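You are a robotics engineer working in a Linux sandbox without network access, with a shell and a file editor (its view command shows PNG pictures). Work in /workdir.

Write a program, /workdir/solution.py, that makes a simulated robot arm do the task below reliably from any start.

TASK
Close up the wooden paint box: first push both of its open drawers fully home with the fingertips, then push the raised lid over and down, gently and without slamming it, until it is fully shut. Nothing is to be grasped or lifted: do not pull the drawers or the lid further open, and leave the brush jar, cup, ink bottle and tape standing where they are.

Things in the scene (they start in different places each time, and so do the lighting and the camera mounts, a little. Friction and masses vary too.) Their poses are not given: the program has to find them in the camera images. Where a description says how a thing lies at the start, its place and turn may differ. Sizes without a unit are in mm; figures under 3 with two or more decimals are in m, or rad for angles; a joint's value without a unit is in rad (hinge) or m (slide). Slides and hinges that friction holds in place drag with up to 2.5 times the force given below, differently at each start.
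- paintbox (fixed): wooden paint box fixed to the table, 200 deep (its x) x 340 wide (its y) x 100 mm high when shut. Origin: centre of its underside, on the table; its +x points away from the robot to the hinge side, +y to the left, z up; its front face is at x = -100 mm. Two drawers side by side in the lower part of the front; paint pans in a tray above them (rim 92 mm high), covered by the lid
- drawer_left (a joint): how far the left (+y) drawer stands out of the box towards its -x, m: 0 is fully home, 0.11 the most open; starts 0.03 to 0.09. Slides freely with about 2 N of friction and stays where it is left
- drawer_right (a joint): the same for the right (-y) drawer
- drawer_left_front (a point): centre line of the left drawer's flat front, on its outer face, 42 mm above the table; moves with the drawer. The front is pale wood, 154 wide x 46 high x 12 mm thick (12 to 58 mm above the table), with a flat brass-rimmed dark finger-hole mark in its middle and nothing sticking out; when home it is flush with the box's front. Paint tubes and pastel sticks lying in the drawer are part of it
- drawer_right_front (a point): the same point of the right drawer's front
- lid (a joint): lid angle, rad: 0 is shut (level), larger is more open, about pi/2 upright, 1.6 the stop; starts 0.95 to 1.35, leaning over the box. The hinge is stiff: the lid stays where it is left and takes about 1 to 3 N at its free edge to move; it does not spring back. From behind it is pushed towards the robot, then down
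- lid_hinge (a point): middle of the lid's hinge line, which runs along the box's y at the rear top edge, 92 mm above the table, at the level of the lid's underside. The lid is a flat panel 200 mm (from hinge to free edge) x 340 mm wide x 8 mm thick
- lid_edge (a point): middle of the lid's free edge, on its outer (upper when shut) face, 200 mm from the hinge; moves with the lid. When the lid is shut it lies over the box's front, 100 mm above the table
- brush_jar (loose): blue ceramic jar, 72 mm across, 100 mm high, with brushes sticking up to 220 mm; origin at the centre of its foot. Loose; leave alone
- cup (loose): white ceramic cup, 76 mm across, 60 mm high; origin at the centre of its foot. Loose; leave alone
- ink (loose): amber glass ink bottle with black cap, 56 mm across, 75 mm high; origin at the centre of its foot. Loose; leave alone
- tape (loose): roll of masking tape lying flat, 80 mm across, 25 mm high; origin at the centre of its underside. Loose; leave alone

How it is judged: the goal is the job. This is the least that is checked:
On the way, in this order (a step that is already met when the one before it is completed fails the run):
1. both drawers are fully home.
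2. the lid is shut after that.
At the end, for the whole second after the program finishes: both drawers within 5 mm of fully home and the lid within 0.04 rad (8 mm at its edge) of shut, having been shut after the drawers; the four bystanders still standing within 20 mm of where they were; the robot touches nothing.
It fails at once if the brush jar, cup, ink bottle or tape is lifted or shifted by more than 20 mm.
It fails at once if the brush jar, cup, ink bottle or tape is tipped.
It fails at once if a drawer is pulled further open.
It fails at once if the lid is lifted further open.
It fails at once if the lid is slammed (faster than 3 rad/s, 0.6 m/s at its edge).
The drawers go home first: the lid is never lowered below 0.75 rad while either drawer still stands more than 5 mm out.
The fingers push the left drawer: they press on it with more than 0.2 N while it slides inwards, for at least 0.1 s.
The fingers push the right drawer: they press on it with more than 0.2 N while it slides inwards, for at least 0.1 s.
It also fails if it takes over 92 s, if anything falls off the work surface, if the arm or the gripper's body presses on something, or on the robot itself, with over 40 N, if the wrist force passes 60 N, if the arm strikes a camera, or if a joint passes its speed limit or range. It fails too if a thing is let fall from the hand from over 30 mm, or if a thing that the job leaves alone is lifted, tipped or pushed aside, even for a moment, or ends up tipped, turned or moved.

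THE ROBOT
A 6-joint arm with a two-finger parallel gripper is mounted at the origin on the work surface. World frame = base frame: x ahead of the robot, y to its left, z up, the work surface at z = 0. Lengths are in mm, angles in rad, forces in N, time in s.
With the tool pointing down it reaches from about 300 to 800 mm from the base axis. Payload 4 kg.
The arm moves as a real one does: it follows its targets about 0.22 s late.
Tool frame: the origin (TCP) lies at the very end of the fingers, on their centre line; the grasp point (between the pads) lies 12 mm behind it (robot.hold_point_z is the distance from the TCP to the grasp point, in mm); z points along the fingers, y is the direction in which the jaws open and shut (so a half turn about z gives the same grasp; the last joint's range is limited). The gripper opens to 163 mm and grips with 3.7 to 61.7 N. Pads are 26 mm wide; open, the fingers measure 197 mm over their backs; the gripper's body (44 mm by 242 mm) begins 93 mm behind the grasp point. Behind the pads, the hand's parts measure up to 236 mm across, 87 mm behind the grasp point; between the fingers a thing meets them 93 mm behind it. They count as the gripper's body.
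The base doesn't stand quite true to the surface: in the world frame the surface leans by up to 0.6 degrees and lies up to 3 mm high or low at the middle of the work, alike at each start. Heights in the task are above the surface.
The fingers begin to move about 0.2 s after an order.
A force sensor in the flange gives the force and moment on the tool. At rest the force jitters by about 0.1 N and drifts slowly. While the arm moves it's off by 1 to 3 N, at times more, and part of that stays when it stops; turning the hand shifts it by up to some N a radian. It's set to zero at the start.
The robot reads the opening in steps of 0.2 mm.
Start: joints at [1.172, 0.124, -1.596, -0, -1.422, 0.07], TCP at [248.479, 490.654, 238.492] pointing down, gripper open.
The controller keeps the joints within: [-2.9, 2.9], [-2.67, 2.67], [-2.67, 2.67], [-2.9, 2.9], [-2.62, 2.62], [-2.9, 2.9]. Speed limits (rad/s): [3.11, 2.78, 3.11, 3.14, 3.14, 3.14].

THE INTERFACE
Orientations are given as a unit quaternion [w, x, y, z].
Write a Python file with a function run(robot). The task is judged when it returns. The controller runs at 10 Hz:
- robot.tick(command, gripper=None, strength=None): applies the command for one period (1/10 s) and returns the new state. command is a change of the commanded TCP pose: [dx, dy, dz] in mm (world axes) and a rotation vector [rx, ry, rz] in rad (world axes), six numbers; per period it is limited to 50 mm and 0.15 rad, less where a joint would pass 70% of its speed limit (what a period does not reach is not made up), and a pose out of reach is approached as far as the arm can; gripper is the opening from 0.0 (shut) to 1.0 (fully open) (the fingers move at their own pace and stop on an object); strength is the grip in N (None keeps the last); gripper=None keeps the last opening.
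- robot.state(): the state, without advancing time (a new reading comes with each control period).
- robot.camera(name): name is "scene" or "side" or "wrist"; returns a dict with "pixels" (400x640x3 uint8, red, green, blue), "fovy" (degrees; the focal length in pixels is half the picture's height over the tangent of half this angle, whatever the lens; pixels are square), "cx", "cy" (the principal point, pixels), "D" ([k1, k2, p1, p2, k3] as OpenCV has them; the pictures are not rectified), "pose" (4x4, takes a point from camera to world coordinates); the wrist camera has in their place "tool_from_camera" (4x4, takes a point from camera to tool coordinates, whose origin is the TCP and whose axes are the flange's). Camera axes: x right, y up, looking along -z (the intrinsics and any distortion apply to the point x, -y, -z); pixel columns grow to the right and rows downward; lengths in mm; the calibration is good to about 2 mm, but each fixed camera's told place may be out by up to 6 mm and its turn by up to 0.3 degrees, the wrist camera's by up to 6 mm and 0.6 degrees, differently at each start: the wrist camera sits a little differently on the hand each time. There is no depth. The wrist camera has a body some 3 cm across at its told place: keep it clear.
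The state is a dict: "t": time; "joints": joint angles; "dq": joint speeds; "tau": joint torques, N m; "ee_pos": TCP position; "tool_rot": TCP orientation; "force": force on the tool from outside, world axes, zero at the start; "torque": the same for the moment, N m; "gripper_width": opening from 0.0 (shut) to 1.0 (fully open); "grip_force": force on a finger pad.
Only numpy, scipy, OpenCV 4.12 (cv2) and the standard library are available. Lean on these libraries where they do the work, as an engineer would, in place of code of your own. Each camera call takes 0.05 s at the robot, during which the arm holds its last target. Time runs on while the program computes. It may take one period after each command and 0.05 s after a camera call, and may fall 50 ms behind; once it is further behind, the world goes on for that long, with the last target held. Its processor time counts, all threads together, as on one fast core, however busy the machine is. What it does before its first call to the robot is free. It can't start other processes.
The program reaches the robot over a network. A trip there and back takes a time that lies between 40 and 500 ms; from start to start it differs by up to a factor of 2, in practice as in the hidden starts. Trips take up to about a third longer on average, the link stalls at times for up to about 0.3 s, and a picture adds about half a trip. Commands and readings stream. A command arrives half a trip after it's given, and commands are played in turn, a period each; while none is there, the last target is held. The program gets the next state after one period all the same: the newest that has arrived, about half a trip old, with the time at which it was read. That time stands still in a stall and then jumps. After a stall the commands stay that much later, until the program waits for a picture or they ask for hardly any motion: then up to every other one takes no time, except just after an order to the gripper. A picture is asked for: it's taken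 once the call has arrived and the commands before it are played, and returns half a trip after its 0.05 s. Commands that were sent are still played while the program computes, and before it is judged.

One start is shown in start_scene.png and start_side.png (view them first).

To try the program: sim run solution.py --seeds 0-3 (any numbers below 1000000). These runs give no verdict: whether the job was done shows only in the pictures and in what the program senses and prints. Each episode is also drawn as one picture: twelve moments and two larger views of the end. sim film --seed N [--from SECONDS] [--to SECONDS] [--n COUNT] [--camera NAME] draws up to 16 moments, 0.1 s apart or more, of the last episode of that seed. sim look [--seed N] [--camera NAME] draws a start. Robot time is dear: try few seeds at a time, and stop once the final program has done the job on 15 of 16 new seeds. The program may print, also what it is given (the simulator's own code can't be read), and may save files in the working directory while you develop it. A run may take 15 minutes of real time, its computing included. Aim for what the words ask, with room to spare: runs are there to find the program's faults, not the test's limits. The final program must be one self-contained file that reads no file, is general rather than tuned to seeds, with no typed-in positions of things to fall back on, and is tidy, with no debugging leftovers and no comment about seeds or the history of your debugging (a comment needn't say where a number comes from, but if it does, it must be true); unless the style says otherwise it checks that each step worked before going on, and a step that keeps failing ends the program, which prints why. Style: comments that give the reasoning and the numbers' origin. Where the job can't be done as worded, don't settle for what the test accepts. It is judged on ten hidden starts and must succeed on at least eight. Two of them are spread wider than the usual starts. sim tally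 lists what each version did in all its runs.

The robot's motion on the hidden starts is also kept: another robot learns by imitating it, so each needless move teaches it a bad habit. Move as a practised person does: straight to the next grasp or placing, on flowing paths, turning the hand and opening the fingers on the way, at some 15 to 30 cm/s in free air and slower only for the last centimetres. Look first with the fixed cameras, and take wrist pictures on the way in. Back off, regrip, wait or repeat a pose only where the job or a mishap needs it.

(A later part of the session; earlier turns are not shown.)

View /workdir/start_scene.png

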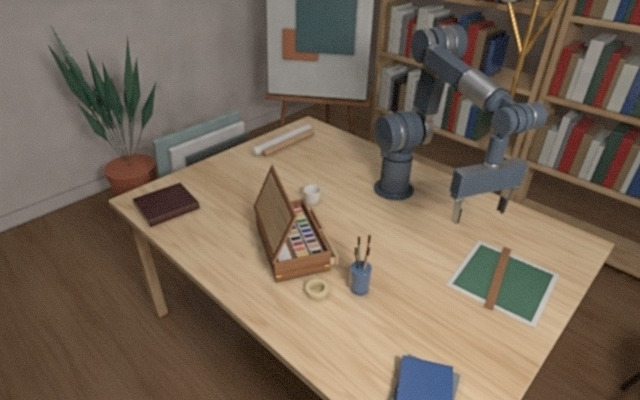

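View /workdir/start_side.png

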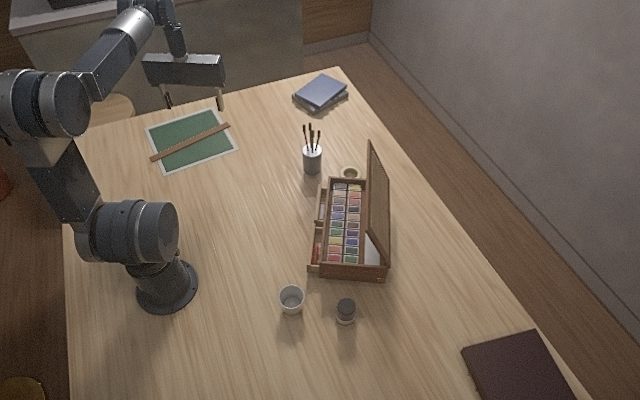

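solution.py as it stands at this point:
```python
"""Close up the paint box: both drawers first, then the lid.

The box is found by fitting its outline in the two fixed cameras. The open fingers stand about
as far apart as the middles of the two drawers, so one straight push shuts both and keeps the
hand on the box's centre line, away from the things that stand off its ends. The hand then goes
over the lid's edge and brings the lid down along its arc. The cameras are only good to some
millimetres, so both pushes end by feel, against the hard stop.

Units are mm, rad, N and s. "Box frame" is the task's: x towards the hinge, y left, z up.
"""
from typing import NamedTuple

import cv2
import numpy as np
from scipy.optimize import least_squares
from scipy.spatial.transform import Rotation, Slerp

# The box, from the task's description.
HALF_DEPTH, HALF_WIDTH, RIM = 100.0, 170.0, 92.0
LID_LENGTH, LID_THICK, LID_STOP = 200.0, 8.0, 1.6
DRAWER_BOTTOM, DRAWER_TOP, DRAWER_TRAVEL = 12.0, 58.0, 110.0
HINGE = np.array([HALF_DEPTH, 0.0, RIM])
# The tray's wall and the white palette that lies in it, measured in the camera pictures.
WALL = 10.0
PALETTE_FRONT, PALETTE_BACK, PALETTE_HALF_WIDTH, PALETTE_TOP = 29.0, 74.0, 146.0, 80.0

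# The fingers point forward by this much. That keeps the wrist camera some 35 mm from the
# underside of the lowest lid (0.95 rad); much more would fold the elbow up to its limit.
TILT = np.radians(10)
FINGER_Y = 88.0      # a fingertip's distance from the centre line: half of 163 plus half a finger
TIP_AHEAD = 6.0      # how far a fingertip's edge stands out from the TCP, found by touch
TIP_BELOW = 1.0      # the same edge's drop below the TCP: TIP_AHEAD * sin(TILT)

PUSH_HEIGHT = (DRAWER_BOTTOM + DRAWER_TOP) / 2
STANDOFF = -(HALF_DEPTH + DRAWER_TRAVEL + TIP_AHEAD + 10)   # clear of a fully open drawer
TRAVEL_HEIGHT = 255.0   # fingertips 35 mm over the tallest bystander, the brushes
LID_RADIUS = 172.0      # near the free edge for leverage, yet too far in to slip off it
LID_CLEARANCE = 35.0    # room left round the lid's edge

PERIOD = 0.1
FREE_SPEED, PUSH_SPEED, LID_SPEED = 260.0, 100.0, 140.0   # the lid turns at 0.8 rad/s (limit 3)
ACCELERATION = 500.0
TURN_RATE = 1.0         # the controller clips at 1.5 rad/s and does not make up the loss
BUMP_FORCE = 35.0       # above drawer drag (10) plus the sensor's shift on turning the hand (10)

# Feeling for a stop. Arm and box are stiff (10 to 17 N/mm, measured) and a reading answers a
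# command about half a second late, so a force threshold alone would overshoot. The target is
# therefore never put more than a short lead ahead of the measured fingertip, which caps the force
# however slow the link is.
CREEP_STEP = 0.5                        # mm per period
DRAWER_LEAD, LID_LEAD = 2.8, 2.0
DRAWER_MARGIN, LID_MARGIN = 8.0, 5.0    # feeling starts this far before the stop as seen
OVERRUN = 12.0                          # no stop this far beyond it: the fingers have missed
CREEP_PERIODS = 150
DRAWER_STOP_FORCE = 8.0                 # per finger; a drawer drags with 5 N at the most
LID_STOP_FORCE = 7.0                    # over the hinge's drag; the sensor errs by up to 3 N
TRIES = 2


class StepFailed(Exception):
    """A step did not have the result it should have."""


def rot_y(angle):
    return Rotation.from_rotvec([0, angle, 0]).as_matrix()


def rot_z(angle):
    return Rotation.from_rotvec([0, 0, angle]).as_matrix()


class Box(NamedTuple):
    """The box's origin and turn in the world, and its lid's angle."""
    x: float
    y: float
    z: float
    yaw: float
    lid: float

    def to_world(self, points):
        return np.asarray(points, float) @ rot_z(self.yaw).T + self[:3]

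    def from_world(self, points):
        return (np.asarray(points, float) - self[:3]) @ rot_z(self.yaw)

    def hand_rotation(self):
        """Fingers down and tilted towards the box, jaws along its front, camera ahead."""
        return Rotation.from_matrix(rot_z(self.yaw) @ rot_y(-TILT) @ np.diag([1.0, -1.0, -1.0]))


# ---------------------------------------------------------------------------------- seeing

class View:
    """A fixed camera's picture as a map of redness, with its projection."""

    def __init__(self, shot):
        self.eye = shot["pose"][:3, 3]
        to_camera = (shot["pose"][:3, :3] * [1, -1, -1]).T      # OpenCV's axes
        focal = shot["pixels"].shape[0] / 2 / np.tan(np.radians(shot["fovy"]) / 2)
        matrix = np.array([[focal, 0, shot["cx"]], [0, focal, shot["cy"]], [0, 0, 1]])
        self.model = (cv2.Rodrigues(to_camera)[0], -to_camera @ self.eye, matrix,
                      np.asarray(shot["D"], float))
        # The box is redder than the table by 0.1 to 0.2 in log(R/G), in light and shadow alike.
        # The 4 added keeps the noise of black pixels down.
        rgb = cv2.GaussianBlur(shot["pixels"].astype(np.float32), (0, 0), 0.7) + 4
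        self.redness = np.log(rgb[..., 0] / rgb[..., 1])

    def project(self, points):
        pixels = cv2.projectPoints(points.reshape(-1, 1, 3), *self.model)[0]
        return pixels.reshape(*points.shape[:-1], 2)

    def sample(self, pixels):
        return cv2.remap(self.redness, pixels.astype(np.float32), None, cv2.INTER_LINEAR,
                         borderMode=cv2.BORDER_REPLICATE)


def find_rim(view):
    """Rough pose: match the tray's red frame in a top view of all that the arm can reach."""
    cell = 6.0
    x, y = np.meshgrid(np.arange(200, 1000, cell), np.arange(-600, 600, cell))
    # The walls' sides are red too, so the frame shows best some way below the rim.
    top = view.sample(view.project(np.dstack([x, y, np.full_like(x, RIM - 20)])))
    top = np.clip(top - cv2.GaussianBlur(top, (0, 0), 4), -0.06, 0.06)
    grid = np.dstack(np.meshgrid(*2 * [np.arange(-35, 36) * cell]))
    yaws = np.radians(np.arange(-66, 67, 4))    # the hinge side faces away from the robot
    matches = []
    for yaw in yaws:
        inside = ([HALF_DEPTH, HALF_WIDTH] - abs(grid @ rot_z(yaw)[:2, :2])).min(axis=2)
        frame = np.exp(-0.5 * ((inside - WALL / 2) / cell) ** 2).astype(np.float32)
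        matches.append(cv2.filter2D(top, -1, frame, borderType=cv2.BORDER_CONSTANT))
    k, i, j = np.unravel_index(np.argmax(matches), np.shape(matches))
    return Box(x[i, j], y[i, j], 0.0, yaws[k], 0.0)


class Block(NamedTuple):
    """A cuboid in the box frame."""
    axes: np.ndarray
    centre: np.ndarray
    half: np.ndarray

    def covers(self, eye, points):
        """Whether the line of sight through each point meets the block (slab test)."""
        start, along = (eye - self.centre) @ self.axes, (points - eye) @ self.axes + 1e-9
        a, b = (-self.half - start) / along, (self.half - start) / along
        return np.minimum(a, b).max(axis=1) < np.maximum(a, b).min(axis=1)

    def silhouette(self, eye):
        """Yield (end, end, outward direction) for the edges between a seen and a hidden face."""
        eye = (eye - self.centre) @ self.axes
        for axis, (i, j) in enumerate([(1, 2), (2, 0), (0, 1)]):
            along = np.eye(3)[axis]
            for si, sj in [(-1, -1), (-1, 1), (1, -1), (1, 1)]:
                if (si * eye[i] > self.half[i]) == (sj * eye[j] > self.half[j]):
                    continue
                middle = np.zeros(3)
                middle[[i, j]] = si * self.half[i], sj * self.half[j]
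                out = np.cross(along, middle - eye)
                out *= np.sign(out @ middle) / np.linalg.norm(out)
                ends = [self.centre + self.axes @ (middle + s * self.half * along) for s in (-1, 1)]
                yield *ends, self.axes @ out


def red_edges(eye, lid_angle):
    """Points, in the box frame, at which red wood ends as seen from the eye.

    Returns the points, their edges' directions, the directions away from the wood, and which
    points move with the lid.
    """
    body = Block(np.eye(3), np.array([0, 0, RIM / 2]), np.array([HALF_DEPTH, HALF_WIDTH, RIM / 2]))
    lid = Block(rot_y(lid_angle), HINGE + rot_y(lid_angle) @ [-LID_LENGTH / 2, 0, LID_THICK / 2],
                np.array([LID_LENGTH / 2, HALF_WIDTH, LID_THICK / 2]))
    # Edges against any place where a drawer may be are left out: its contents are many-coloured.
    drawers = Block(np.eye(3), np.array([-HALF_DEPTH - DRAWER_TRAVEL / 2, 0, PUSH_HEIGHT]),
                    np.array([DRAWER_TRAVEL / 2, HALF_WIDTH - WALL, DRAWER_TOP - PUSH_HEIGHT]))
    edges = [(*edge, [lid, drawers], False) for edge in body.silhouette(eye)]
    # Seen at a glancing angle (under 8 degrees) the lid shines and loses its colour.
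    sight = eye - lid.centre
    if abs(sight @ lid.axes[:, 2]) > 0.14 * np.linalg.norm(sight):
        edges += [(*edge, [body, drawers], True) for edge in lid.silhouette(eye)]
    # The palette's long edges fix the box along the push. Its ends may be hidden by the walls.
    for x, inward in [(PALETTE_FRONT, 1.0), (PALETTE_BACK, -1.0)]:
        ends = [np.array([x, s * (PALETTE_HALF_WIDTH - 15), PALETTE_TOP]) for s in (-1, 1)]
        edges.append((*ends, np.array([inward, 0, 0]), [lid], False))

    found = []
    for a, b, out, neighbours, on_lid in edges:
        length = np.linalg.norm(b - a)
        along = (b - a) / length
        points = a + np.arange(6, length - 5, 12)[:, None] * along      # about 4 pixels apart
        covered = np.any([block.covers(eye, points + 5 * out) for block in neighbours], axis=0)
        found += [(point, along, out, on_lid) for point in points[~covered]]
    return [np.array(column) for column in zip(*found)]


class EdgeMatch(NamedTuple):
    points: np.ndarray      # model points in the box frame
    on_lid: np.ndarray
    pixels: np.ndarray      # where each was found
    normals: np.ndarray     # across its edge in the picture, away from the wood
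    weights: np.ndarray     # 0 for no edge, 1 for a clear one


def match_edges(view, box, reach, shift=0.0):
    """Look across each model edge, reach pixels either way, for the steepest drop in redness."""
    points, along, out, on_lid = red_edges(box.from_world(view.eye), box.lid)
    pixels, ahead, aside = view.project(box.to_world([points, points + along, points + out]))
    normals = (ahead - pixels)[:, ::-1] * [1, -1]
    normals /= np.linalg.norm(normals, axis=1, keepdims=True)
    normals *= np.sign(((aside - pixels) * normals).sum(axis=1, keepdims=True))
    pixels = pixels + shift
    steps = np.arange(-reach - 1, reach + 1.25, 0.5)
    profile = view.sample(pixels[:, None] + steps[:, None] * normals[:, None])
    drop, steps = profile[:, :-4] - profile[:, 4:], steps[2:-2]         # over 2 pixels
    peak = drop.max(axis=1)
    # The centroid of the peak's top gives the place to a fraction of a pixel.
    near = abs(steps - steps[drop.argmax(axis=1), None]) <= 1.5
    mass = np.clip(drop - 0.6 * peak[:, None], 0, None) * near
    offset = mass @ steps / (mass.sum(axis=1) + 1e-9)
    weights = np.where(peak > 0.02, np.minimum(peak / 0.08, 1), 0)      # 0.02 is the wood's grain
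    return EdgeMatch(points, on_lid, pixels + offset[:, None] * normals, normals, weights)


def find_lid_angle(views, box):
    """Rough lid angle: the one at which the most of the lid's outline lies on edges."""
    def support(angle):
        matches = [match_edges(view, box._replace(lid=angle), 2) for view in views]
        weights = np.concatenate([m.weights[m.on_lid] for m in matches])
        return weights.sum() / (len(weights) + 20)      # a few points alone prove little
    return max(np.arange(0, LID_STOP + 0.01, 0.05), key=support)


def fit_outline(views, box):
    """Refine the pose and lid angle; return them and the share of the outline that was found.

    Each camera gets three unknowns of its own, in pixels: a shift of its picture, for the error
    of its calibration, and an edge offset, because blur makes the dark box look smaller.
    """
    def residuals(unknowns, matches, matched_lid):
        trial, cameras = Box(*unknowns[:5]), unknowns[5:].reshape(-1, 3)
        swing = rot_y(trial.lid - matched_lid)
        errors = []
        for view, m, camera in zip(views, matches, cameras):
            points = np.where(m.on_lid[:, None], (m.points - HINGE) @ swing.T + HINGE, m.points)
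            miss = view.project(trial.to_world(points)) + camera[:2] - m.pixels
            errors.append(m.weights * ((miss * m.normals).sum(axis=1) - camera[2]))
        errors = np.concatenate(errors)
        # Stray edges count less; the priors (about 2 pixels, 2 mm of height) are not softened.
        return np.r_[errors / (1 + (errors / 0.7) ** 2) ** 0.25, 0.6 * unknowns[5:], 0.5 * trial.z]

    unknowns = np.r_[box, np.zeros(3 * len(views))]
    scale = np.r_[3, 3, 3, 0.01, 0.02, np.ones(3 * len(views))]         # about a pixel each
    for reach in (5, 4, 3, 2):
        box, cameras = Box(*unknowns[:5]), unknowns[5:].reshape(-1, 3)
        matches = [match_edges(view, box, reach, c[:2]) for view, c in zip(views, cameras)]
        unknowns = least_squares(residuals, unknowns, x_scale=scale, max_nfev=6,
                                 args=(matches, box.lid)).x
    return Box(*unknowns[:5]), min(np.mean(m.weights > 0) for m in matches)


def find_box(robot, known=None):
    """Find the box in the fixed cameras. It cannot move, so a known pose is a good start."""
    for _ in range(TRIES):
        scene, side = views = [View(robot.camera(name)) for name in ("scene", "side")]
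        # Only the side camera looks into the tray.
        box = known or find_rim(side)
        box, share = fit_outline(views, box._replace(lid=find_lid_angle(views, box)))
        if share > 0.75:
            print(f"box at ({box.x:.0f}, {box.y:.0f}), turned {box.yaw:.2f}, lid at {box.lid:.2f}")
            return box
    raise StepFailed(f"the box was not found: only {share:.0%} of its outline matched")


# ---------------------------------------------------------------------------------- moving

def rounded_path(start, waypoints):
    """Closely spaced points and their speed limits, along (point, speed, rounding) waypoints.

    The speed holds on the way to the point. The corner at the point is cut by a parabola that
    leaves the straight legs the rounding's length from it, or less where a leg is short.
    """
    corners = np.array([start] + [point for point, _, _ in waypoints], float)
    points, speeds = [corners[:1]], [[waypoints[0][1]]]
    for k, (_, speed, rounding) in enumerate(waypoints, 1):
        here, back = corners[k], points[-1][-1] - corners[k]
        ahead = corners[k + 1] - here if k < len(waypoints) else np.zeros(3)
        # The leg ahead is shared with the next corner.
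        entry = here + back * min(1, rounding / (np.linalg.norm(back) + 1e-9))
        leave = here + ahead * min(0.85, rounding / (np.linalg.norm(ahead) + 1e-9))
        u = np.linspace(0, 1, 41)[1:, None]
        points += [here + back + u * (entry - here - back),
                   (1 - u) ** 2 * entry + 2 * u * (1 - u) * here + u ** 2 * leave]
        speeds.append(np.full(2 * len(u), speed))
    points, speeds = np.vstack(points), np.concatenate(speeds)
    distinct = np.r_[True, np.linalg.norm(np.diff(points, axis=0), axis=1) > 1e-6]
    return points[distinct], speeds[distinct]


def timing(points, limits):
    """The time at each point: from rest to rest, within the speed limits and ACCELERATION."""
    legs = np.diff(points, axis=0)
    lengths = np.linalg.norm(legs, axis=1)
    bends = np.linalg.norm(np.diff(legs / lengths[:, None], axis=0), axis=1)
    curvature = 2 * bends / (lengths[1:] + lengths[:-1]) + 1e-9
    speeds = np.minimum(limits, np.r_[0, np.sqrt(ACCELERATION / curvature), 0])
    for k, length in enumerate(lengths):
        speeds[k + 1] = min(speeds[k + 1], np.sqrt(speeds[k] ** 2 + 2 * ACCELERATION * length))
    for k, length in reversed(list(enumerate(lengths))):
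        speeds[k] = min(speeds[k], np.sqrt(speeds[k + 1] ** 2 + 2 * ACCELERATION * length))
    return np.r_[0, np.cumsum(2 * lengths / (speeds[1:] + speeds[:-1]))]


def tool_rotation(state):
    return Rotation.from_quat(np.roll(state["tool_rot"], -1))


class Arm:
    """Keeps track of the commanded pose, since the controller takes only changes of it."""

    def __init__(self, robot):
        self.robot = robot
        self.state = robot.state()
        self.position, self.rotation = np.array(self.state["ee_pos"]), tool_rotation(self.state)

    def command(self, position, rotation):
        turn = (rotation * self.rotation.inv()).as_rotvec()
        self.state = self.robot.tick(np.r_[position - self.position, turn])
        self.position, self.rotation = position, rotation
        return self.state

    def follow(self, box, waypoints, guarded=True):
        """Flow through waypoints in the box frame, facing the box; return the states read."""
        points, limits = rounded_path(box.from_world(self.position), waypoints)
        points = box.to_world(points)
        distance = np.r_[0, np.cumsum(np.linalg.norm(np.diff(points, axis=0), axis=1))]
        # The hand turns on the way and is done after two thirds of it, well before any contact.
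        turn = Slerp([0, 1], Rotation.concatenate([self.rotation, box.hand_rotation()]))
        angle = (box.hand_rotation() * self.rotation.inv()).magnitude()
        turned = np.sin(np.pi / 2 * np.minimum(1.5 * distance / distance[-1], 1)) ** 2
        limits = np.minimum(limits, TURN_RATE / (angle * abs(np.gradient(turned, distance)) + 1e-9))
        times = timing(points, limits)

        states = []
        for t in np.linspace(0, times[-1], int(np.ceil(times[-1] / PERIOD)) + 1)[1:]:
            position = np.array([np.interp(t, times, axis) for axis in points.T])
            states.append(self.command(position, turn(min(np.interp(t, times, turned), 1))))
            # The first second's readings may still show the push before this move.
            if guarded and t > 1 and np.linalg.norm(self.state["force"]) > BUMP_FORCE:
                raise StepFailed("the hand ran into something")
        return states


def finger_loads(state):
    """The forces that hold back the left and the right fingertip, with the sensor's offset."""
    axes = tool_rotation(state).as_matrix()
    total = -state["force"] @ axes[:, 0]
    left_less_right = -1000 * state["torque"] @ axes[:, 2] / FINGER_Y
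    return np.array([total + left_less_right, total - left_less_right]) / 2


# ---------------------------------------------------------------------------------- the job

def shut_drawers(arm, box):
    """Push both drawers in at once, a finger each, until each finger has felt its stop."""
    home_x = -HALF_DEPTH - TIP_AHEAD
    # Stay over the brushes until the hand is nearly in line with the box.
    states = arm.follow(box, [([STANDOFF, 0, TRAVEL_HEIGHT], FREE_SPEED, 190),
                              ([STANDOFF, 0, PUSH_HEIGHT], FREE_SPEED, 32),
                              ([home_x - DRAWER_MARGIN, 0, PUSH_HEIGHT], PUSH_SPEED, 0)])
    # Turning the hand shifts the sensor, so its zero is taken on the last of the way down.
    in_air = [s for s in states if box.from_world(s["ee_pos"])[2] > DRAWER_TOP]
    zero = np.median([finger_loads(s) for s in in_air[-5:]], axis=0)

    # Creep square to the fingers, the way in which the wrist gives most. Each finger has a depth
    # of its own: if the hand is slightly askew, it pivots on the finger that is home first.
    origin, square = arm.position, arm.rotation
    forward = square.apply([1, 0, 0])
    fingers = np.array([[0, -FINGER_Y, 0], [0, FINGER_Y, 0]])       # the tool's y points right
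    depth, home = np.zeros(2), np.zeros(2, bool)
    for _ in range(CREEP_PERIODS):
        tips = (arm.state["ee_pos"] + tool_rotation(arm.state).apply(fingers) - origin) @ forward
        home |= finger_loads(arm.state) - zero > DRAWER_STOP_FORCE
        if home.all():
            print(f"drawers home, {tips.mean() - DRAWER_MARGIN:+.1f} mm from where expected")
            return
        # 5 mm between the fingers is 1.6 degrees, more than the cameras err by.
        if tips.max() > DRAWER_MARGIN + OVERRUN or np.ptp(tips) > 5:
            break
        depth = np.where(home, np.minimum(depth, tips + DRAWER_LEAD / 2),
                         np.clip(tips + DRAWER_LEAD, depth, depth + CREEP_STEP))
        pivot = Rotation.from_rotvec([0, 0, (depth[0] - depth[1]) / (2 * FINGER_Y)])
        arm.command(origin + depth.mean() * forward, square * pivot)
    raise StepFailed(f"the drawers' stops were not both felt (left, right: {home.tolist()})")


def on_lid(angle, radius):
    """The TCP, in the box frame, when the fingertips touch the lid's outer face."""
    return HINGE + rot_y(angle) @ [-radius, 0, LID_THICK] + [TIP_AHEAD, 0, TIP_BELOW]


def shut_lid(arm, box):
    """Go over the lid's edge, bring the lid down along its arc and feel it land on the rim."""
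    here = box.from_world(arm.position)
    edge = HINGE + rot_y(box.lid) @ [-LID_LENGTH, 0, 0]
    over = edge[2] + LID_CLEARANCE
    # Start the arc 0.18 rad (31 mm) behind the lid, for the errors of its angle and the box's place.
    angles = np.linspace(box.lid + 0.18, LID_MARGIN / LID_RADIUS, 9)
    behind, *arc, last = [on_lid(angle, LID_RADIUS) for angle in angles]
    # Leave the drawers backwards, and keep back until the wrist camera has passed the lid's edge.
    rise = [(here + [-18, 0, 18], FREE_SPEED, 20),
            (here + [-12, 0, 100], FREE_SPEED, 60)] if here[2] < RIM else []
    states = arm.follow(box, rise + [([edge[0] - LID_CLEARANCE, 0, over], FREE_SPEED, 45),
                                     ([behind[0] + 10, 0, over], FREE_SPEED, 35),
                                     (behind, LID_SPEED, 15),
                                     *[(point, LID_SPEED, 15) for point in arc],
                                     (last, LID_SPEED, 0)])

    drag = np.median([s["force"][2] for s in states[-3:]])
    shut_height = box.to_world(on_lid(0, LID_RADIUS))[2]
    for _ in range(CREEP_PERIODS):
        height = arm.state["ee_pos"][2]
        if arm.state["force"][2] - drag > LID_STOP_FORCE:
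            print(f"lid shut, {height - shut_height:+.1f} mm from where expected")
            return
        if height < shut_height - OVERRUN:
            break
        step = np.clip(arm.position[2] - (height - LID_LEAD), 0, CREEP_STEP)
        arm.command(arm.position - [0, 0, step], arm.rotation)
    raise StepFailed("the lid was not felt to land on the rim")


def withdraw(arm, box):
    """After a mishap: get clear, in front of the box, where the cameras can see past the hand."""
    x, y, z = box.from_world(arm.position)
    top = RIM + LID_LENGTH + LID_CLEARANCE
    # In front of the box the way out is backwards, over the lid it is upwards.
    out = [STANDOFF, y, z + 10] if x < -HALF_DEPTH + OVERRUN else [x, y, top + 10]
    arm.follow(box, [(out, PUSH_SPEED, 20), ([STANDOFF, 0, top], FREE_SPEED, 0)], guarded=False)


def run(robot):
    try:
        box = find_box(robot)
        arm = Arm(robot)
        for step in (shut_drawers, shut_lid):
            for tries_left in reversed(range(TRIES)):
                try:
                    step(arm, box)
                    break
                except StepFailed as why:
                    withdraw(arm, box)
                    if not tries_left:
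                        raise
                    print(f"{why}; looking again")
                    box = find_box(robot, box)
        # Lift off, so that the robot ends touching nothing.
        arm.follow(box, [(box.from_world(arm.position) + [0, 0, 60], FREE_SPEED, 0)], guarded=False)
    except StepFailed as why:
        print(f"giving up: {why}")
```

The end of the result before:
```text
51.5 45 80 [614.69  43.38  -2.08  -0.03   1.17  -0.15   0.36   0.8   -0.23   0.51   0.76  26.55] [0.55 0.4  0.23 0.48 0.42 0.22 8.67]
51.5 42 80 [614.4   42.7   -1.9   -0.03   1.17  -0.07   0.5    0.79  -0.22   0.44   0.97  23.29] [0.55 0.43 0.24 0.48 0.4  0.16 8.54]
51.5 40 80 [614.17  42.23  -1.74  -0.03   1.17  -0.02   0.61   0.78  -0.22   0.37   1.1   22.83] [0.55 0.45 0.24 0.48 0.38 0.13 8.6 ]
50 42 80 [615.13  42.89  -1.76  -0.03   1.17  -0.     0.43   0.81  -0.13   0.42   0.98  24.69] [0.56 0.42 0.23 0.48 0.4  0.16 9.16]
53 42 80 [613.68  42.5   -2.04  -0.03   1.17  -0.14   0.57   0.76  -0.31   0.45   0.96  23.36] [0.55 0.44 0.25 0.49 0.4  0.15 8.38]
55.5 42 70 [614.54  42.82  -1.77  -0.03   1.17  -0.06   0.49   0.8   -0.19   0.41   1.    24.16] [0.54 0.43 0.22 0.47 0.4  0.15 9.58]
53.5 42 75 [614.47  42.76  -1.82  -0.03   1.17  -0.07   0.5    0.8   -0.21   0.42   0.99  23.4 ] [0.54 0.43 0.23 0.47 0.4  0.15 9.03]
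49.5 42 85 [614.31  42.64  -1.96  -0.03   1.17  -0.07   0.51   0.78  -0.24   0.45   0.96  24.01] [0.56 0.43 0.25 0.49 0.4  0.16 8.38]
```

```bash
cd /workdir; python3 - <<'E'
s=open('solution.py').read()
s=s.replace("29.0, 74.0, 146.0, 80.0","31.5, 72.5, 146.0, 80.0").replace("measured in the camera pictures","as they show in the camera pictures")
s=s.replace('''        # Stray edges count less; the priors (about 2 pixels, 2 mm of height) are not softened.
        return np.r_[errors / (1 + (errors / 0.7) ** 2) ** 0.25, 0.6 * unknowns[5:], 0.5 * trial.z]
''','''        # Stray edges count less. The priors keep the shifts to about a pixel, the edge offsets to
        # two, and the table to within 2 mm or so of z = 0.
        softened = errors / (1 + (errors / 0.7) ** 2) ** 0.25
        return np.r_[softened, (cameras * [1.5, 1.5, 0.5]).ravel(), 0.5 * trial.z]
''')
open('solution.py','w').write(s)
E
cat > wrap.txt <<'E'

import pickle,time
_run=run
class Spy:
    def __init__(s,r): s.r=r; s.log=[]; s.shots=[]
    def state(s): return s.r.state()
    def camera(s,n): c=s.r.camera(n); s.shots.append(c); return c
    def tick(s,c,**k): st=s.r.tick(c,**k); s.log.append((np.array(c),st)); return st
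_fb=find_box; BOX=[]
def find_box(*a):
    b=_fb(*a); BOX.append(tuple(b)); return b
def run(robot):
    s=Spy(robot); _run(s)
    for i in range(6): robot.tick(np.zeros(6))
    end=[robot.camera(n) for n in ('scene','side','wrist')]
    pickle.dump((BOX,s.log,s.shots,end),open('runs/%d_%d.pkl'%(BOX[0][0],BOX[0][1]),'wb'))
E
mkdir -p runs; cat solution.py wrap.txt > dev.py; sim run dev.py --seeds 20-22
cat > plog.py <<'E'
import pickle,sys
from solution import *
np.set_printoptions(suppress=True,precision=1,linewidth=200)
B,log,_,_=pickle.load(open(sys.argv[1],'rb'));b=Box(*B[0]);R=rot_z(b.yaw)
for c,s in log: print('%.2f'%s['t'],c[:3]@R,'%.1f'%(1000*np.linalg.norm(c[3:])),b.from_world(s['ee_pos']),s['force']@R,finger_loads(s),'%.2f'%s['joints'][2])
E
python3 plog.py $(ls runs/*|head -1)
```

```text
seed 20: ran (19.77 s, 0.58 s of it while the program computed)
  peaks (forces smoothed over 0.04 s; joint_speed as a share of its limit): {'wrist_N': 21.07, 'joint_speed': 0.25}
  printed:
    box at (617, -49), turned 0.26, lid at 1.25
    drawers home, -4.3 mm from where expected
    lid shut, +1.9 mm from where expected
seed 21: ran (16.65 s, 0.62 s of it while the program computed)
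  peaks (forces smoothed over 0.04 s; joint_speed as a share of its limit): {'wrist_N': 31.06, 'joint_speed': 0.24}
  printed:
    box at (574, 79), turned -0.36, lid at 1.06
    drawers home, -6.8 mm from where expected
    lid shut, +3.6 mm from where expected
seed 22: ran (19.32 s, 0.23 s of it while the program computed)
  peaks (forces smoothed over 0.04 s; joint_speed as a share of its limit): {'wrist_N': 16.65, 'joint_speed': 0.24}
  printed:
    box at (615, 55), turned 0.61, lid at 1.24
    drawers home, -1.5 mm from where expected
    lid shut, +1.7 mm from where expected
seed 20 drawn, picture: /workdir/pics/film_18_20.png
seed 21 drawn, picture: /workdir/pics/film_18_21.png
seed 22 drawn, picture: /workdir/pics/film_18_22.png
3 run
1.32 [ 2.  -2.4  0.1] 0.3 [-449.8  270.1  241. ] [ 0.3 -0.  -0. ] [ 0. -0.] -1.60
1.40 [ 4.3 -5.2  0.3] 2.1 [-449.9  270.1  241. ] [ 0.  -0.1 -0. ] [0.  0.1] -1.60
1.51 [ 7.8 -9.4  0.5] 9.0 [-449.9  270.1  241. ] [ 0.1  0.3 -0.1] [-0.1 -0.1] -1.60
1.61 [ 11.  -13.2   0.7] 24.0 [-449.8  270.2  241.9] [-0.   0.2  0.2] [-0.1 -0.1] -1.60
1.72 [ 14.1 -17.    0.9] 49.8 [-448.   267.9  242.4] [-0.   0.7  0.2] [-0.4 -0.3] -1.60
1.80 [ 16.3 -19.7   1. ] 82.3 [-444.4  263.1  242.2] [-0.2  1.3 -0.5] [-0.6 -0.7] -1.61
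1.92 [ 15.4 -18.6   1. ] 98.7 [-436.   252.8  242.2] [-0.   0.9 -0.7] [-0.6 -0.3] -1.64
2.01 [ 13.3 -16.1   0.8] 99.3 [-426.3  241.5  242.9] [ 0.5  0.4 -0.3] [-0.2 -0.3] -1.67
2.06 [ 12.1 -14.6   0.8] 99.2 [-420.   234.1  243.5] [-0.6  0.8  0.6] [-0.4 -0.3] -1.69
2.21 [ 11.4 -13.8   0.6] 99.3 [-399.1  209.2  245.4] [0.6 0.5 0.2] [-0.4 -0.3] -1.75
2.29 [ 11.1 -13.4  -0.1] 99.3 [-387.6  195.2  246.4] [0.8 0.3 0.5] [-0.3 -0.3] -1.79
2.39 [ 10.9 -13.2  -1.1] 99.3 [-374.3  179.1  247.4] [0.1 0.3 0.6] [-0.1 -0.2] -1.83
2.49 [ 10.9 -13.2  -2.2] 99.3 [-361.8  163.9  248.1] [ 1.5  0.6 -0. ] [-0.5 -0.7] -1.86
2.61 [ 11.  -13.3  -3.6] 99.3 [-348.   147.1  248.7] [ 0.7 -0.3  0.4] [-0.1 -0.1] -1.90
2.71 [ 11.3 -13.6  -5.4] 99.3 [-336.6  133.4  248.6] [ 0.7 -0.4  0. ] [-0.  -0.2] -1.93
2.81 [ 11.6 -14.1  -8. ] 99.3 [-325.6  120.1  247.8] [ 0.8 -0.2 -0.2] [-0.2 -0.2] -1.96
2.92 [ 12.1 -14.6 -12. ] 99.3 [-313.7  105.7  245.7] [ 0.9 -0.6 -0.3] [-0.  -0.3] -1.99
3.02 [ 11.6 -14.  -16.8] 90.2 [-302.6   92.5  242.4] [-0.5  0.1  0.3] [0.3 0. ] -2.02
3.09 [  9.5 -11.5 -20.5] 67.9 [-294.1   82.5  238.9] [ 0.3 -0.8  0.6] [ 0.1 -0.1] -2.04
3.22 [  7.1  -8.6 -23.2] 41.0 [-279.6   65.4  230. ] [ 1.8 -0.5  1. ] [-0.7 -1. ] -2.08
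3.32 [  4.7  -5.7 -24.7] 11.5 [-267.7   51.6  219.1] [ 1.8 -2.6  1.9] [-0.5 -0.9] -2.12
3.42 [  2.8  -3.4 -25.4] 0.0 [-256.4   38.3  204.2] [ 0.4 -1.4  0.7] [ 0.1 -0.3] -2.15
3.52 [  1.1  -1.4 -23.1] 0.0 [-246.5   26.7  185.7] [ 0.7 -2.3  0.2] [-0.1 -0.4] -2.19
3.59 [  0.3  -0.2 -18.4] 0.0 [-240.3   19.6  170.5] [ 1.3 -2.5  0.6] [-0.4 -0.8] -2.22
3.72 [  3.1   0.  -13.1] 0.0 [-232.6   11.   142. ] [ 1.6 -1.7  1.2] [-0.7 -1.1] -2.27
3.78 [ 6.5  0.  -8.5] 0.0 [-229.9    7.6  125.7] [ 1.5 -2.8  0.4] [-0.5 -1. ] -2.29
3.90 [10.3 -0.  -5.1] 0.0 [-227.2    3.6   98.3] [ 0.8 -3.   0.4] [-0.2 -0.7] -2.32
4.01 [12.6  0.  -1.4] 0.0 [-225.8    1.6   76.6] [ 0.5 -2.5  1.1] [-0.1 -0.5] -2.34
4.10 [10. -0.  0.] 0.0 [-223.5    0.7   62.4] [ 1.1 -3.2  0.7] [-0.4 -0.8] -2.35
4.20 [9.9 0.  0. ] 0.0 [-218.7   -0.1   50.7] [ 1.5 -2.5  0.5] [-0.6 -1. ] -2.35
4.30 [ 9.9 -0.   0. ] 0.0 [-212.3   -2.5   41.5] [ 1.  -2.9  0.4] [-0.3 -0.7] -2.35
4.39 [9.9 0.  0. ] 0.0 [-202.9   -2.3   37.9] [ 0.4 -2.8 -0. ] [ 0.2 -0.6] -2.33
4.50 [ 9.9 -0.   0. ] 0.0 [-189.8   -0.4   37.2] [ 2.3 -2.4  0.6] [-1.1 -1.3] -2.31
4.62 [ 9.9 -0.   0. ] 0.0 [-176.9    0.3   36.9] [ 0.3 -2.   0.8] [ 0.1 -0.6] -2.28
4.69 [ 9.9 -0.   0. ] 0.0 [-169.5    0.1   36.6] [-6.1 -1.8  3.8] [5.3 0. ] -2.27
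4.80 [7.3 0.  0. ] 0.0 [-159.6    0.3   36.2] [-2.4 -4.   4.9] [ 2.7 -1.1] -2.25
4.92 [2.5 0.  0. ] 0.0 [-148.3    0.5   36.1] [-4.2 -3.1  5.2] [ 3.6 -0.3] -2.23
5.01 [0. 0. 0.] 0.0 [-139.5    0.5   35.8] [-6.6 -2.6  7.9] [3.3 1.9] -2.21
5.12 [0. 0. 0.] 0.0 [-129.3    0.6   35.8] [-6.4 -1.5  6.8] [3.1 2. ] -2.19
5.21 [0. 0. 0.] 0.0 [-122.2    0.7   35.7] [-5.9 -2.   7.1] [3.1 1.5] -2.17
5.31 [0. 0. 0.] 0.0 [-117.3    0.7   35.6] [-5.4 -1.3  6.6] [2.7 1.4] -2.16
5.42 [0. 0. 0.] 0.0 [-115.1    0.7   35.6] [-5.6 -0.5  6.6] [3.1 1.3] -2.15
5.52 [0.5 0.  0.1] 0.0 [-114.4    0.6   35.6] [-6.   0.1  5.1] [3.3 1.7] -2.15
5.60 [ 0.5 -0.   0.1] 0.0 [-114.1    0.7   35.6] [-5.7  0.2  4.7] [3.2 1.6] -2.15
5.72 [ 0.5 -0.   0.1] 0.0 [-114.     0.6   35.6] [-6.7 -0.1  5.2] [4.1 1.6] -2.15
5.82 [0.5 0.  0.1] 0.0 [-113.9    0.7   35.6] [-7.7 -0.5  6.1] [5.1 1.4] -2.15
5.90 [ 0.5 -0.   0.1] 0.0 [-113.8    0.7   35.6] [-10.   -1.5   7.4] [7.1 1.5] -2.15
6.00 [0.5 0.  0.1] 0.0 [-113.6    0.7   35.6] [-14.1  -3.3  11.1] [10.4  1.6] -2.15
6.12 [-0.4 -0.  -0.1] 9.6 [-113.4    0.7   35.5] [-18.7  -4.7  14.8] [14.3  1.5] -2.15
6.21 [0.1 0.  0. ] 1.6 [-113.3    0.7   35.5] [-21.2  -5.1  16.3] [16.4  1.7] -2.15
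6.32 [0.1 0.  0. ] 0.8 [-113.2    0.7   35.5] [-24.3  -6.2  18.5] [19.   1.8] -2.15
6.41 [ 0.1 -0.   0. ] 1.1 [-113.1    0.7   35.5] [-24.   -6.5  18.2] [18.4  2.1] -2.15
6.52 [0.2 0.  0. ] 1.8 [-112.9    0.6   35.6] [-21.5  -5.5  15.6] [14.9  3.6] -2.15
6.62 [0.2 0.  0. ] 2.3 [-112.9    0.6   35.5] [-20.6  -4.7  14.3] [11.9  5.9] -2.15
6.72 [ 0. -0.  0.] 0.3 [-112.9    0.6   35.5] [-21.2  -4.6  15.1] [10.4  8. ] -2.15
6.78 [-1.8 -0.   1.8] 0.0 [-112.9    0.6   35.5] [-21.9  -4.2  14.9] [9.7 9.3] -2.15
6.92 [-5.1  0.   5.4] 0.0 [-112.8    0.6   35.4] [-23.   -3.   15.8] [ 7.7 12.3] -2.15
6.96 [-6.5 -0.  10.4] 0.1 [-112.8    0.6   35.4] [-22.9  -2.6  15.4] [ 7. 13.] -2.15
7.12 [-3.2  0.  13.9] 0.2 [-112.9    0.5   35.4] [-20.5  -0.7  12.9] [ 5.  13.1] -2.15
7.21 [ 0.9 -0.  16.8] 0.4 [-113.     0.5   35.9] [-10.1   0.5 -10.6] [3.4 8.3] -2.15
7.30 [ 3.   0.  21.4] 0.7 [-113.6    0.5   39.7] [ 2.6 -1.9 -1.4] [-1.  -1.3] -2.15
7.39 [ 5.7 -0.  24.9] 1.1 [-117.1    0.5   47.5] [ 2.7 -2.4 -0.4] [-1.1 -1.5] -2.15
7.52 [ 8.1 -0.  24.6] 1.3 [-122.3    0.2   63. ] [ 1.7 -1.7  0.6] [-0.7 -1. ] -2.16
7.59 [10.4  0.  23.7] 1.5 [-124.4   -1.2   73. ] [ 0.8 -2.6 -0.5] [-0.2 -0.5] -2.16
7.72 [12.2 -0.  22.8] 1.6 [-124.    -0.8   92.8] [ 1.2 -2.3 -0.4] [-0.3 -0.8] -2.14
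7.79 [12.4  0.  22.7] 1.7 [-122.8    0.1  105.8] [ 0.4 -2.2 -0.3] [ 0.1 -0.4] -2.12
7.90 [12.4  0.  22.7] 1.7 [-117.7    0.6  128.2] [ 0.9 -1.4 -0.1] [-0.  -0.8] -2.09
8.02 [11.5 -0.  20.7] 1.5 [-108.2    1.2  155.3] [ 1.3 -2.5 -0.1] [-0.3 -0.9] -2.04
8.11 [12.5  0.  15.4] 1.2 [-98.8   1.6 177.3] [ 0.9 -1.7 -1. ] [-0.2 -0.5] -1.99
8.21 [14.7  0.  10.6] 1.0 [-87.4   1.8 201.5] [ 1.8 -1.4 -0.2] [-0.6 -1.1] -1.94
8.31 [17.3 -0.   6.3] 0.9 [-75.5   1.8 224.6] [ 1.6 -1.8 -0.5] [-0.5 -1. ] -1.88
8.38 [20.7  0.   2. ] 0.9 [-66.6   1.8 241.1] [ 2.2 -1.8 -0.3] [-0.8 -1.2] -1.84
8.50 [19.3 -0.  -0. ] 0.7 [-52.5   1.8 264.4] [ 1.1 -3.1  0.7] [-0.4 -0.8] -1.77
8.61 [14.2  0.  -2.1] 0.4 [-38.4   1.9 281.6] [ 1.2 -2.4 -0.4] [-0.3 -0.8] -1.71
8.71 [ 8.6 -0.  -5.4] 0.2 [-23.6   1.9 292.9] [ 1.1 -1.8 -0.4] [-0.  -0.9] -1.66
8.79 [ 4.4  0.  -8.5] 0.2 [ -9.4   2.  299.1] [ 0.5 -2.6 -0.3] [ 0.1 -0.5] -1.61
8.91 [  0.4  -0.  -12.2] 0.1 [ 12.3   2.  303.1] [ 1.  -2.5  1.1] [-0.2 -0.9] -1.55
9.00 [-2.2  0.  -9.2] 0.1 [ 28.2   2.  303.1] [ 1.6 -2.2  0.9] [-0.5 -1.1] -1.51
9.12 [-6.6 -0.  -7.1] 0.0 [ 43.2   1.3 299.7] [ 1.5 -2.2  0.4] [-0.4 -1.1] -1.47
9.22 [-12.2  -0.   -5.7] 0.0 [ 52.    1.1 293.5] [ 1.2 -0.5  1. ] [-0.5 -0.9] -1.46
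9.29 [-12.6   0.   -5.9] 0.0 [ 56.5   1.2 287.3] [ 1.  -2.7  1. ] [-0.3 -0.9] -1.46
9.42 [-12.2   0.   -6.8] 0.0 [ 59.4   1.4 276.9] [ 1.7 -2.1  0.4] [-0.6 -1.2] -1.47
9.52 [-11.5   0.   -7.9] 0.0 [ 56.4  -0.2 265.7] [ 2.6 -2.   0.5] [-1.2 -1.4] -1.49
9.60 [-10.9  -0.   -8.7] 0.0 [ 50.4  -1.4 257.5] [ 2.6 -2.4  0. ] [-0.9 -1.6] -1.52
9.71 [-10.1   0.   -9.6] 0.0 [ 39.3  -1.1 250.7] [ 2.7 -2.   0.4] [-1.2 -1.5] -1.56
9.81 [ -9.3  -0.  -10.3] 0.0 [ 29.1  -0.8 245.9] [ 7.8 -4.4  0.3] [-0.4 -7.4] -1.60
9.83 [ -8.4  -0.  -11.1] 0.0 [ 26.4  -0.8 244.4] [ 9.1 -4.7 -0.2] [-0.9 -8. ] -1.61
9.83 [ -7.5   0.  -11.7] 0.0 [ 26.4  -0.8 244.4] [ 9.1 -4.7 -0.2] [-0.9 -8. ] -1.61
10.10 [ -6.5   0.  -12.3] 0.0 [ -3.4  -0.6 223.7] [ 8.3 -3.9  1.5] [-0.5 -7.9] -1.72
10.18 [ -5.5   0.  -12.8] 0.0 [-11.1  -0.6 216.8] [ 8.  -4.2  1.5] [-0.5 -7.6] -1.75
10.31 [ -4.5  -0.  -13.2] 0.0 [-21.6  -0.5 206.7] [ 7.8 -3.2  1.4] [-0.5 -7.4] -1.78
10.42 [ -3.4   0.  -13.5] 0.0 [-28.1  -0.5 198.3] [ 7.4 -4.4  3. ] [-0.5 -7.3] -1.81
10.51 [ -2.1  -0.  -12.1] 0.0 [-34.7  -0.5 188.9] [ 7.1 -4.7  2.1] [-0.3 -7. ] -1.84
10.57 [-1.1  0.  -7.3] 0.0 [-39.4  -0.5 181.4] [ 7.  -3.1  2.5] [-0.3 -7. ] -1.86
10.70 [-0.4 -0.  -2.5] 0.0 [-47.4  -0.4 166.5] [ 6.8 -3.6  4. ] [-0.5 -6.9] -1.90
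10.80 [0. 0. 0.] 0.0 [-52.7  -0.3 154. ] [ 6.  -3.4  4.4] [-0.3 -6.4] -1.92
10.88 [0. 0. 0.] 0.0 [-56.2  -0.2 144.3] [ 6.4 -4.   3.9] [-0.5 -6.4] -1.94
11.01 [0. 0. 0.] 0.0 [-60.6   0.1 128.7] [ 4.5 -3.5  4. ] [ 0.2 -5.4] -1.97
11.12 [0. 0. 0.] 0.0 [-63.5   0.2 116.9] [ 5.4 -2.6  3.8] [-0.4 -5.6] -1.98
11.20 [0. 0. 0.] 0.0 [-64.9   0.2 111.4] [ 4.8 -2.2  3.6] [-0.3 -5.1] -1.99
11.30 [0. 0. 0.] 0.0 [-65.3   0.3 108.6] [ 5.3 -3.2  3.8] [-0.6 -5.2] -1.99
11.36 [0. 0. 0.] 0.0 [-65.4   0.4 108.1] [ 4.8 -3.8  4.2] [-0.3 -5.1] -1.99
11.50 [0. 0. 0.] 0.0 [-65.4   0.4 107.5] [ 4.2 -4.4  4.3] [-0.3 -4.6] -2.00
11.62 [ 0.   0.  -0.5] 0.0 [-65.5   0.5 107.1] [ 4.2 -4.2  4.3] [-0.3 -4.6] -2.00
11.71 [ 0.   0.  -0.4] 0.0 [-65.5   0.5 106.9] [ 4.2 -4.6  4.2] [-0.2 -4.7] -2.00
11.82 [ 0.   0.  -0.2] 0.0 [-65.6   0.5 106.7] [ 4.3 -4.2  4.5] [-0.4 -4.6] -2.00
11.92 [ 0.   0.  -0.2] 0.0 [-65.6   0.5 106.6] [ 4.1 -4.7  4.5] [-0.3 -4.5] -2.00
11.97 [ 0.   0.  -0.1] 0.0 [-65.6   0.5 106.5] [ 4.3 -4.5  4.6] [-0.3 -4.7] -2.00
12.12 [ 0.   0.  -0.1] 0.0 [-65.7   0.5 105.9] [ 4.4 -4.9  4.7] [-0.3 -4.8] -2.00
12.22 [ 0.   0.  -0.5] 0.0 [-65.7   0.5 105.6] [ 4.4 -4.4  4.4] [-0.3 -4.7] -2.00
12.31 [ 0.   0.  -0.3] 0.0 [-65.7   0.5 105.4] [ 4.1 -4.   4.6] [-0.4 -4.4] -2.00
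12.42 [ 0.   0.  -0.2] 0.0 [-65.7   0.5 105.2] [ 3.8 -4.   4.2] [-0.2 -4.2] -2.00
12.51 [ 0.   0.  -0.2] 0.0 [-65.7   0.5 105.1] [ 4.  -3.8  4.6] [-0.4 -4.3] -2.00
12.60 [ 0.   0.  -0.1] 0.0 [-65.7   0.5 104.8] [ 4.2 -4.1  4.4] [-0.5 -4.4] -2.00
12.71 [ 0.   0.  -0.3] 0.0 [-65.6   0.4 104.6] [ 2.5 -3.3  8.1] [-0.4 -3.5] -2.00
12.79 [ 0.   0.  -0.2] 0.0 [-65.6   0.4 104.6] [ 1.8 -3.3  9.9] [-0.4 -3.1] -2.00
12.91 [0.  0.  2.5] 0.0 [-65.5   0.4 104.5] [ 0.9 -3.7 11.5] [-0.2 -2.8] -2.00
13.02 [0.  0.  7.3] 0.0 [-65.5   0.4 104.5] [ 0.3 -3.4 13. ] [-0.2 -2.4] -2.00
13.11 [ 0.   0.  12.2] 0.0 [-65.5   0.4 104.4] [-0.3 -3.7 15. ] [-0.3 -2.1] -2.00
13.22 [ 0.   0.  15.9] 0.0 [-65.5   0.5 104.4] [-0.3 -4.7 14.6] [-0.1 -2.1] -2.00
13.32 [ 0.   0.  12.2] 0.0 [-65.6   0.4 104.4] [ 2.1 -2.9 11.9] [-0.3 -3.8] -2.00
13.42 [0.  0.  7.3] 0.0 [-67.3  -1.3 105.6] [ 1.5 -1.5 -0.5] [-0.6 -0.8] -2.00
13.51 [0.  0.  2.5] 0.0 [-68.5  -2.6 112.5] [ 1.1 -2.5 -1.2] [-0.2 -0.7] -1.99
```

View /workdir/pics/film_18_22.png

```bash
cd /workdir; cat > ev.py <<'E'
import pickle,glob,sys
import numpy as np
from scipy.spatial.transform import Rotation
np.set_printoptions(suppress=True,precision=1,linewidth=220)
src=open('solution.py').read()
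def load(*reps):
    s=src
    for a,b in reps:
        assert a in s,a
        s=s.replace(a,b)
    M={};exec(s,M);return M
M0=load();T=[]
for f in sorted(glob.glob('runs/*')):
    B,log,shots,end=pickle.load(open(f,'rb'));b=M0['Box'](*B[0]);R=M0['rot_z'](b.yaw)
    S=[s for c,s in log]; P=np.array([b.from_world(s['ee_pos']) for s in S])
    i=np.argmax(np.where((P[:,2]<45)&(P[:,0]<-80),P[:,0],-999)); j=np.argmin(np.where(P[:,0]>-80,P[:,2],999))
    y=M0['tool_rotation'](S[i]).apply([0,-1,0]);T.append((shots,S[i]['ee_pos'],np.arctan2(-y[0],y[1]),S[j]['ee_pos']))
print('lid world',np.array([t[3] for t in T]).T)
def ev(name,*reps):
    M=load(*reps);E=[]
    for shots,p,yaw,l in T:
        V=[M['View'](s) for s in shots[:2]];b=M['find_rim'](V[1]);b,sh=M['fit_outline'](V,b._replace(lid=M['find_lid_angle'](V,b)))
        E.append([b.from_world(p)[0]+106,(yaw-b.yaw)*176,b.from_world(l)[2]-101])
    E=np.array(E);print(name,E[:,0],'yaw',E[:,1],'mean',E.mean(0),'sd',E.std(0))
if __name__=='__main__':
    ev('cur')
    ev('z0',('0.5 * trial.z','5 * trial.z'))
    ev('nopal',("[(PALETTE_FRONT, 1.0), (PALETTE_BACK, -1.0)]","[]"))
    ev('z0 half',('0.5 * trial.z','5 * trial.z'),('shot["cx"]]','shot["cx"]-.5]'),('shot["cy"]]','shot["cy"]-.5]'))
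E
OMP_NUM_THREADS=1 python3 ev.py
```

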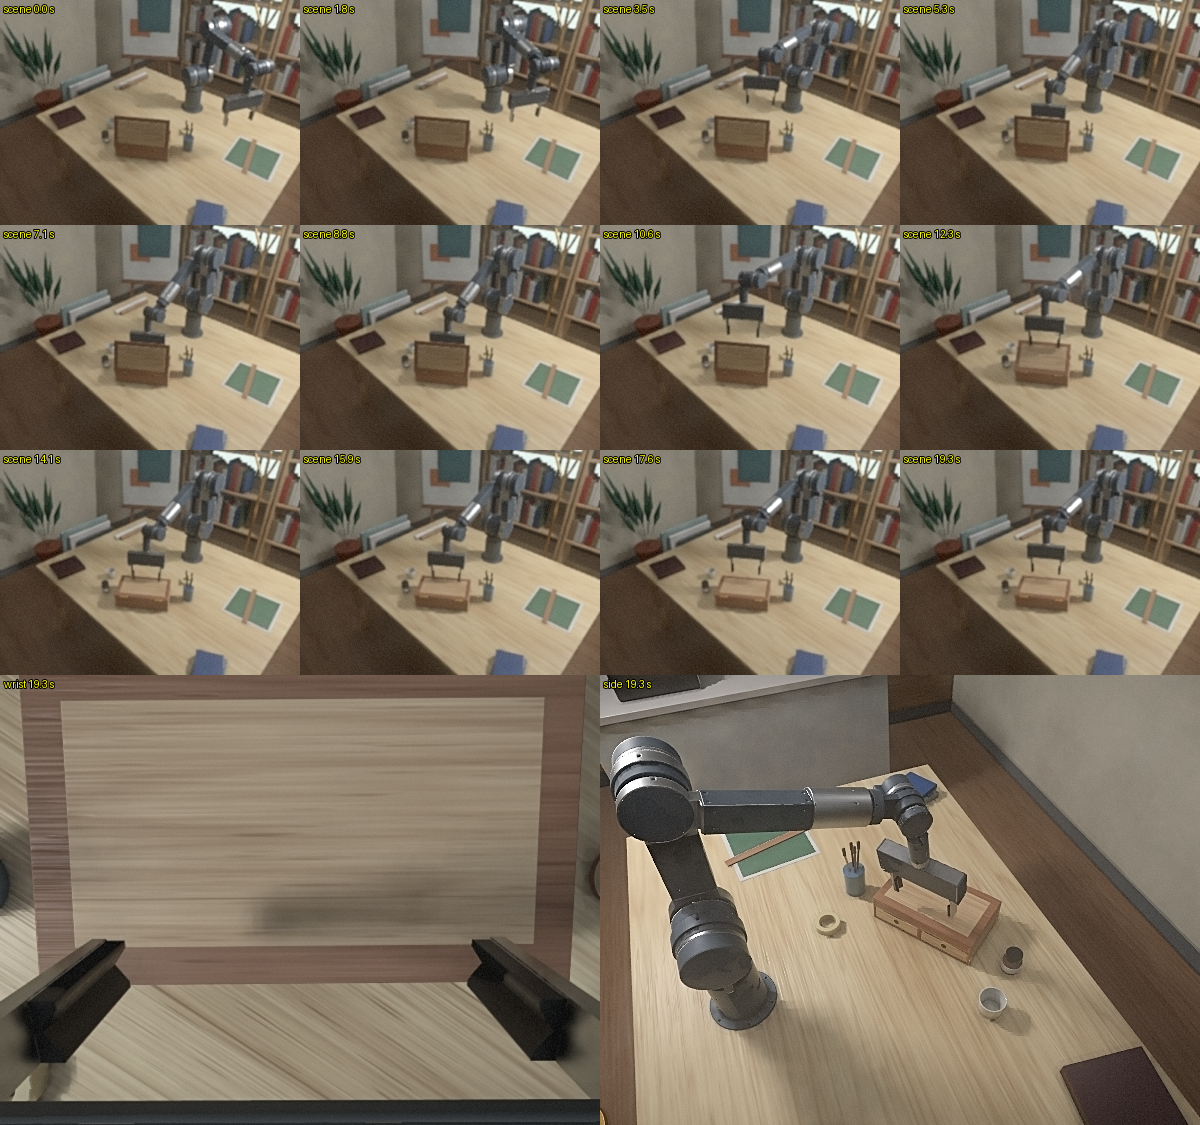

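```text
lid world [[513.2 561.2 554.4]
 [102.6  17.9 -65.9]
 [101.3 101.3 101.2]]
cur [-6.8 -1.5 -4.3] yaw [1.9 0.6 0.4] mean [-4.2  1.   2.2] sd [2.2 0.7 0.8]
z0 [-7.2 -1.6 -4.3] yaw [1.9 0.7 0.4] mean [-4.3  1.   0.3] sd [2.3 0.7 0.1]
nopal [-7. -5. -3.] yaw [1.7 0.7 0.3] mean [-5.   0.9  2.3] sd [1.6 0.6 0.8]
z0 half [-7.6 -2.  -4.6] yaw [2.  0.7 0.4] mean [-4.7  1.   0.3] sd [2.3 0.7 0.1]
```

```bash
cd /workdir; python3 - <<'E'
s=open('solution.py').read()
def r(a,b):
    global s
    assert a in s,a
    s=s.replace(a,b)
r('''TIP_AHEAD = 6.0      # how far a fingertip's edge stands out from the TCP, found by touch
TIP_BELOW = 1.0      # the same edge's drop below the TCP: TIP_AHEAD * sin(TILT)
''','''# A fingertip is 26 mm wide. Its front edge pushes the drawer and its rear edge the lid; they lie
# this far before and behind the TCP, and the rear one this far below it.
TIP_AHEAD, TIP_BELOW = 13 * np.cos(TILT), 13 * np.sin(TILT)
''')
r("TIP_AHEAD + 10)","TIP_AHEAD + 7)")
r('''"""The box's origin and turn in the world, and its lid's angle."""
    x: float
    y: float
    z: float
''','''"""The box's place and turn on the table, and its lid's angle."""
    x: float
    y: float
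''')
r(".T + self[:3]",".T + [self.x, self.y, 0]")
r("- self[:3])","- [self.x, self.y, 0])")
r("y[i, j], 0.0, yaws","y[i, j], yaws")
s=s.replace("unknowns[:5]","unknowns[:4]").replace("unknowns[5:]","unknowns[4:]")
r('''The priors keep the shifts to about a pixel, the edge offsets to
        # two, and the table to within 2 mm or so of z = 0.''','''Priors keep the shifts to about a pixel and the offsets to two.''')
r(", 0.5 * trial.z]","]")
r("np.r_[3, 3, 3, 0.01, 0.02, np.ones(3 * len(views))]   ","np.r_[3, 3, 0.01, 0.02, np.ones(3 * len(views))]      ")
r("2.8, 2.0","2.8, 2.4")
r("DRAWER_MARGIN, LID_MARGIN = 8.0, 5.0","DRAWER_MARGIN, LID_MARGIN = 5.0, 3.0")
open('solution.py','w').write(s)
E
mkdir -p runs_old; mv runs/* runs_old/; cat solution.py wrap.txt > dev.py; sim run dev.py --seeds 23-30 | grep -v drawn
```

```text
seed 23: ran (38.45 s, 0.57 s of it while the program computed)
  peaks (forces smoothed over 0.04 s; joint_speed as a share of its limit): {'wrist_N': 15.81, 'joint_speed': 0.22}
  printed:
    box at (611, -80), turned -0.44, lid at -0.07
    drawers home, +1.0 mm from where expected
    the lid was not felt to land on the rim; looking again
    box at (612, -80), turned -0.44, lid at -0.07
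    giving up: the lid was not felt to land on the rim
seed 24: ran (21.14 s, 0.26 s of it while the program computed)
  peaks (forces smoothed over 0.04 s; joint_speed as a share of its limit): {'wrist_N': 19.06, 'joint_speed': 0.21}
  printed:
    box at (619, 92), turned 0.26, lid at 1.00
    drawers home, +4.0 mm from where expected
    lid shut, -1.2 mm from where expected
seed 25: ran (23.69 s, 0.46 s of it while the program computed)
  peaks (forces smoothed over 0.04 s; joint_speed as a share of its limit): {'wrist_N': 20.74, 'joint_speed': 0.27}
  printed:
    box at (603, -181), turned -0.04, lid at 1.16
    drawers home, +1.4 mm from where expected
    lid shut, -1.0 mm from where expected
seed 26: ran (19.97 s, 0.54 s of it while the program computed)
  peaks (forces smoothed over 0.04 s; joint_speed as a share of its limit): {'wrist_N': 26.73, 'joint_speed': 0.26}
  printed:
    box at (627, -104), turned 0.34, lid at 1.33
    drawers home, -0.6 mm from where expected
    lid shut, -1.1 mm from where expected
seed 27: ran (18.9 s, 0.33 s of it while the program computed)
  peaks (forces smoothed over 0.04 s; joint_speed as a share of its limit): {'wrist_N': 21.33, 'joint_speed': 0.25}
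  printed:
    box at (575, -153), turned -0.33, lid at 1.27
    drawers home, +0.1 mm from where expected
    lid shut, -0.9 mm from where expected
seed 28: ran (39.44 s, 0.67 s of it while the program computed)
  peaks (forces smoothed over 0.04 s; joint_speed as a share of its limit): {'wrist_N': 21.68, 'joint_speed': 0.2}
  printed:
    box at (585, 215), turned 0.19, lid at 1.00
    the drawers' stops were not both felt (left, right: [False, False]); looking again
    box at (586, 215), turned 0.19, lid at 1.00
    drawers home, +0.3 mm from where expected
    lid shut, -1.1 mm from where expected
seed 29: ran (47.69 s, 0.54 s of it while the program computed)
  peaks (forces smoothed over 0.04 s; joint_speed as a share of its limit): {'wrist_N': 10.16, 'joint_speed': 0.22}
  printed:
    box at (596, 31), turned 0.08, lid at 1.35
    the drawers' stops were not both felt (left, right: [False, False]); looking again
    box at (596, 30), turned 0.08, lid at 1.35
    giving up: the drawers' stops were not both felt (left, right: [False, False])
seed 30: ran (20.55 s, 0.38 s of it while the program computed)
  peaks (forces smoothed over 0.04 s; joint_speed as a share of its limit): {'wrist_N': 20.89, 'joint_speed': 0.23}
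  printed:
    box at (620, -82), turned -0.17, lid at 1.14
    drawers home, +1.3 mm from where expected
    lid shut, -1.2 mm from where expected
8 run
```

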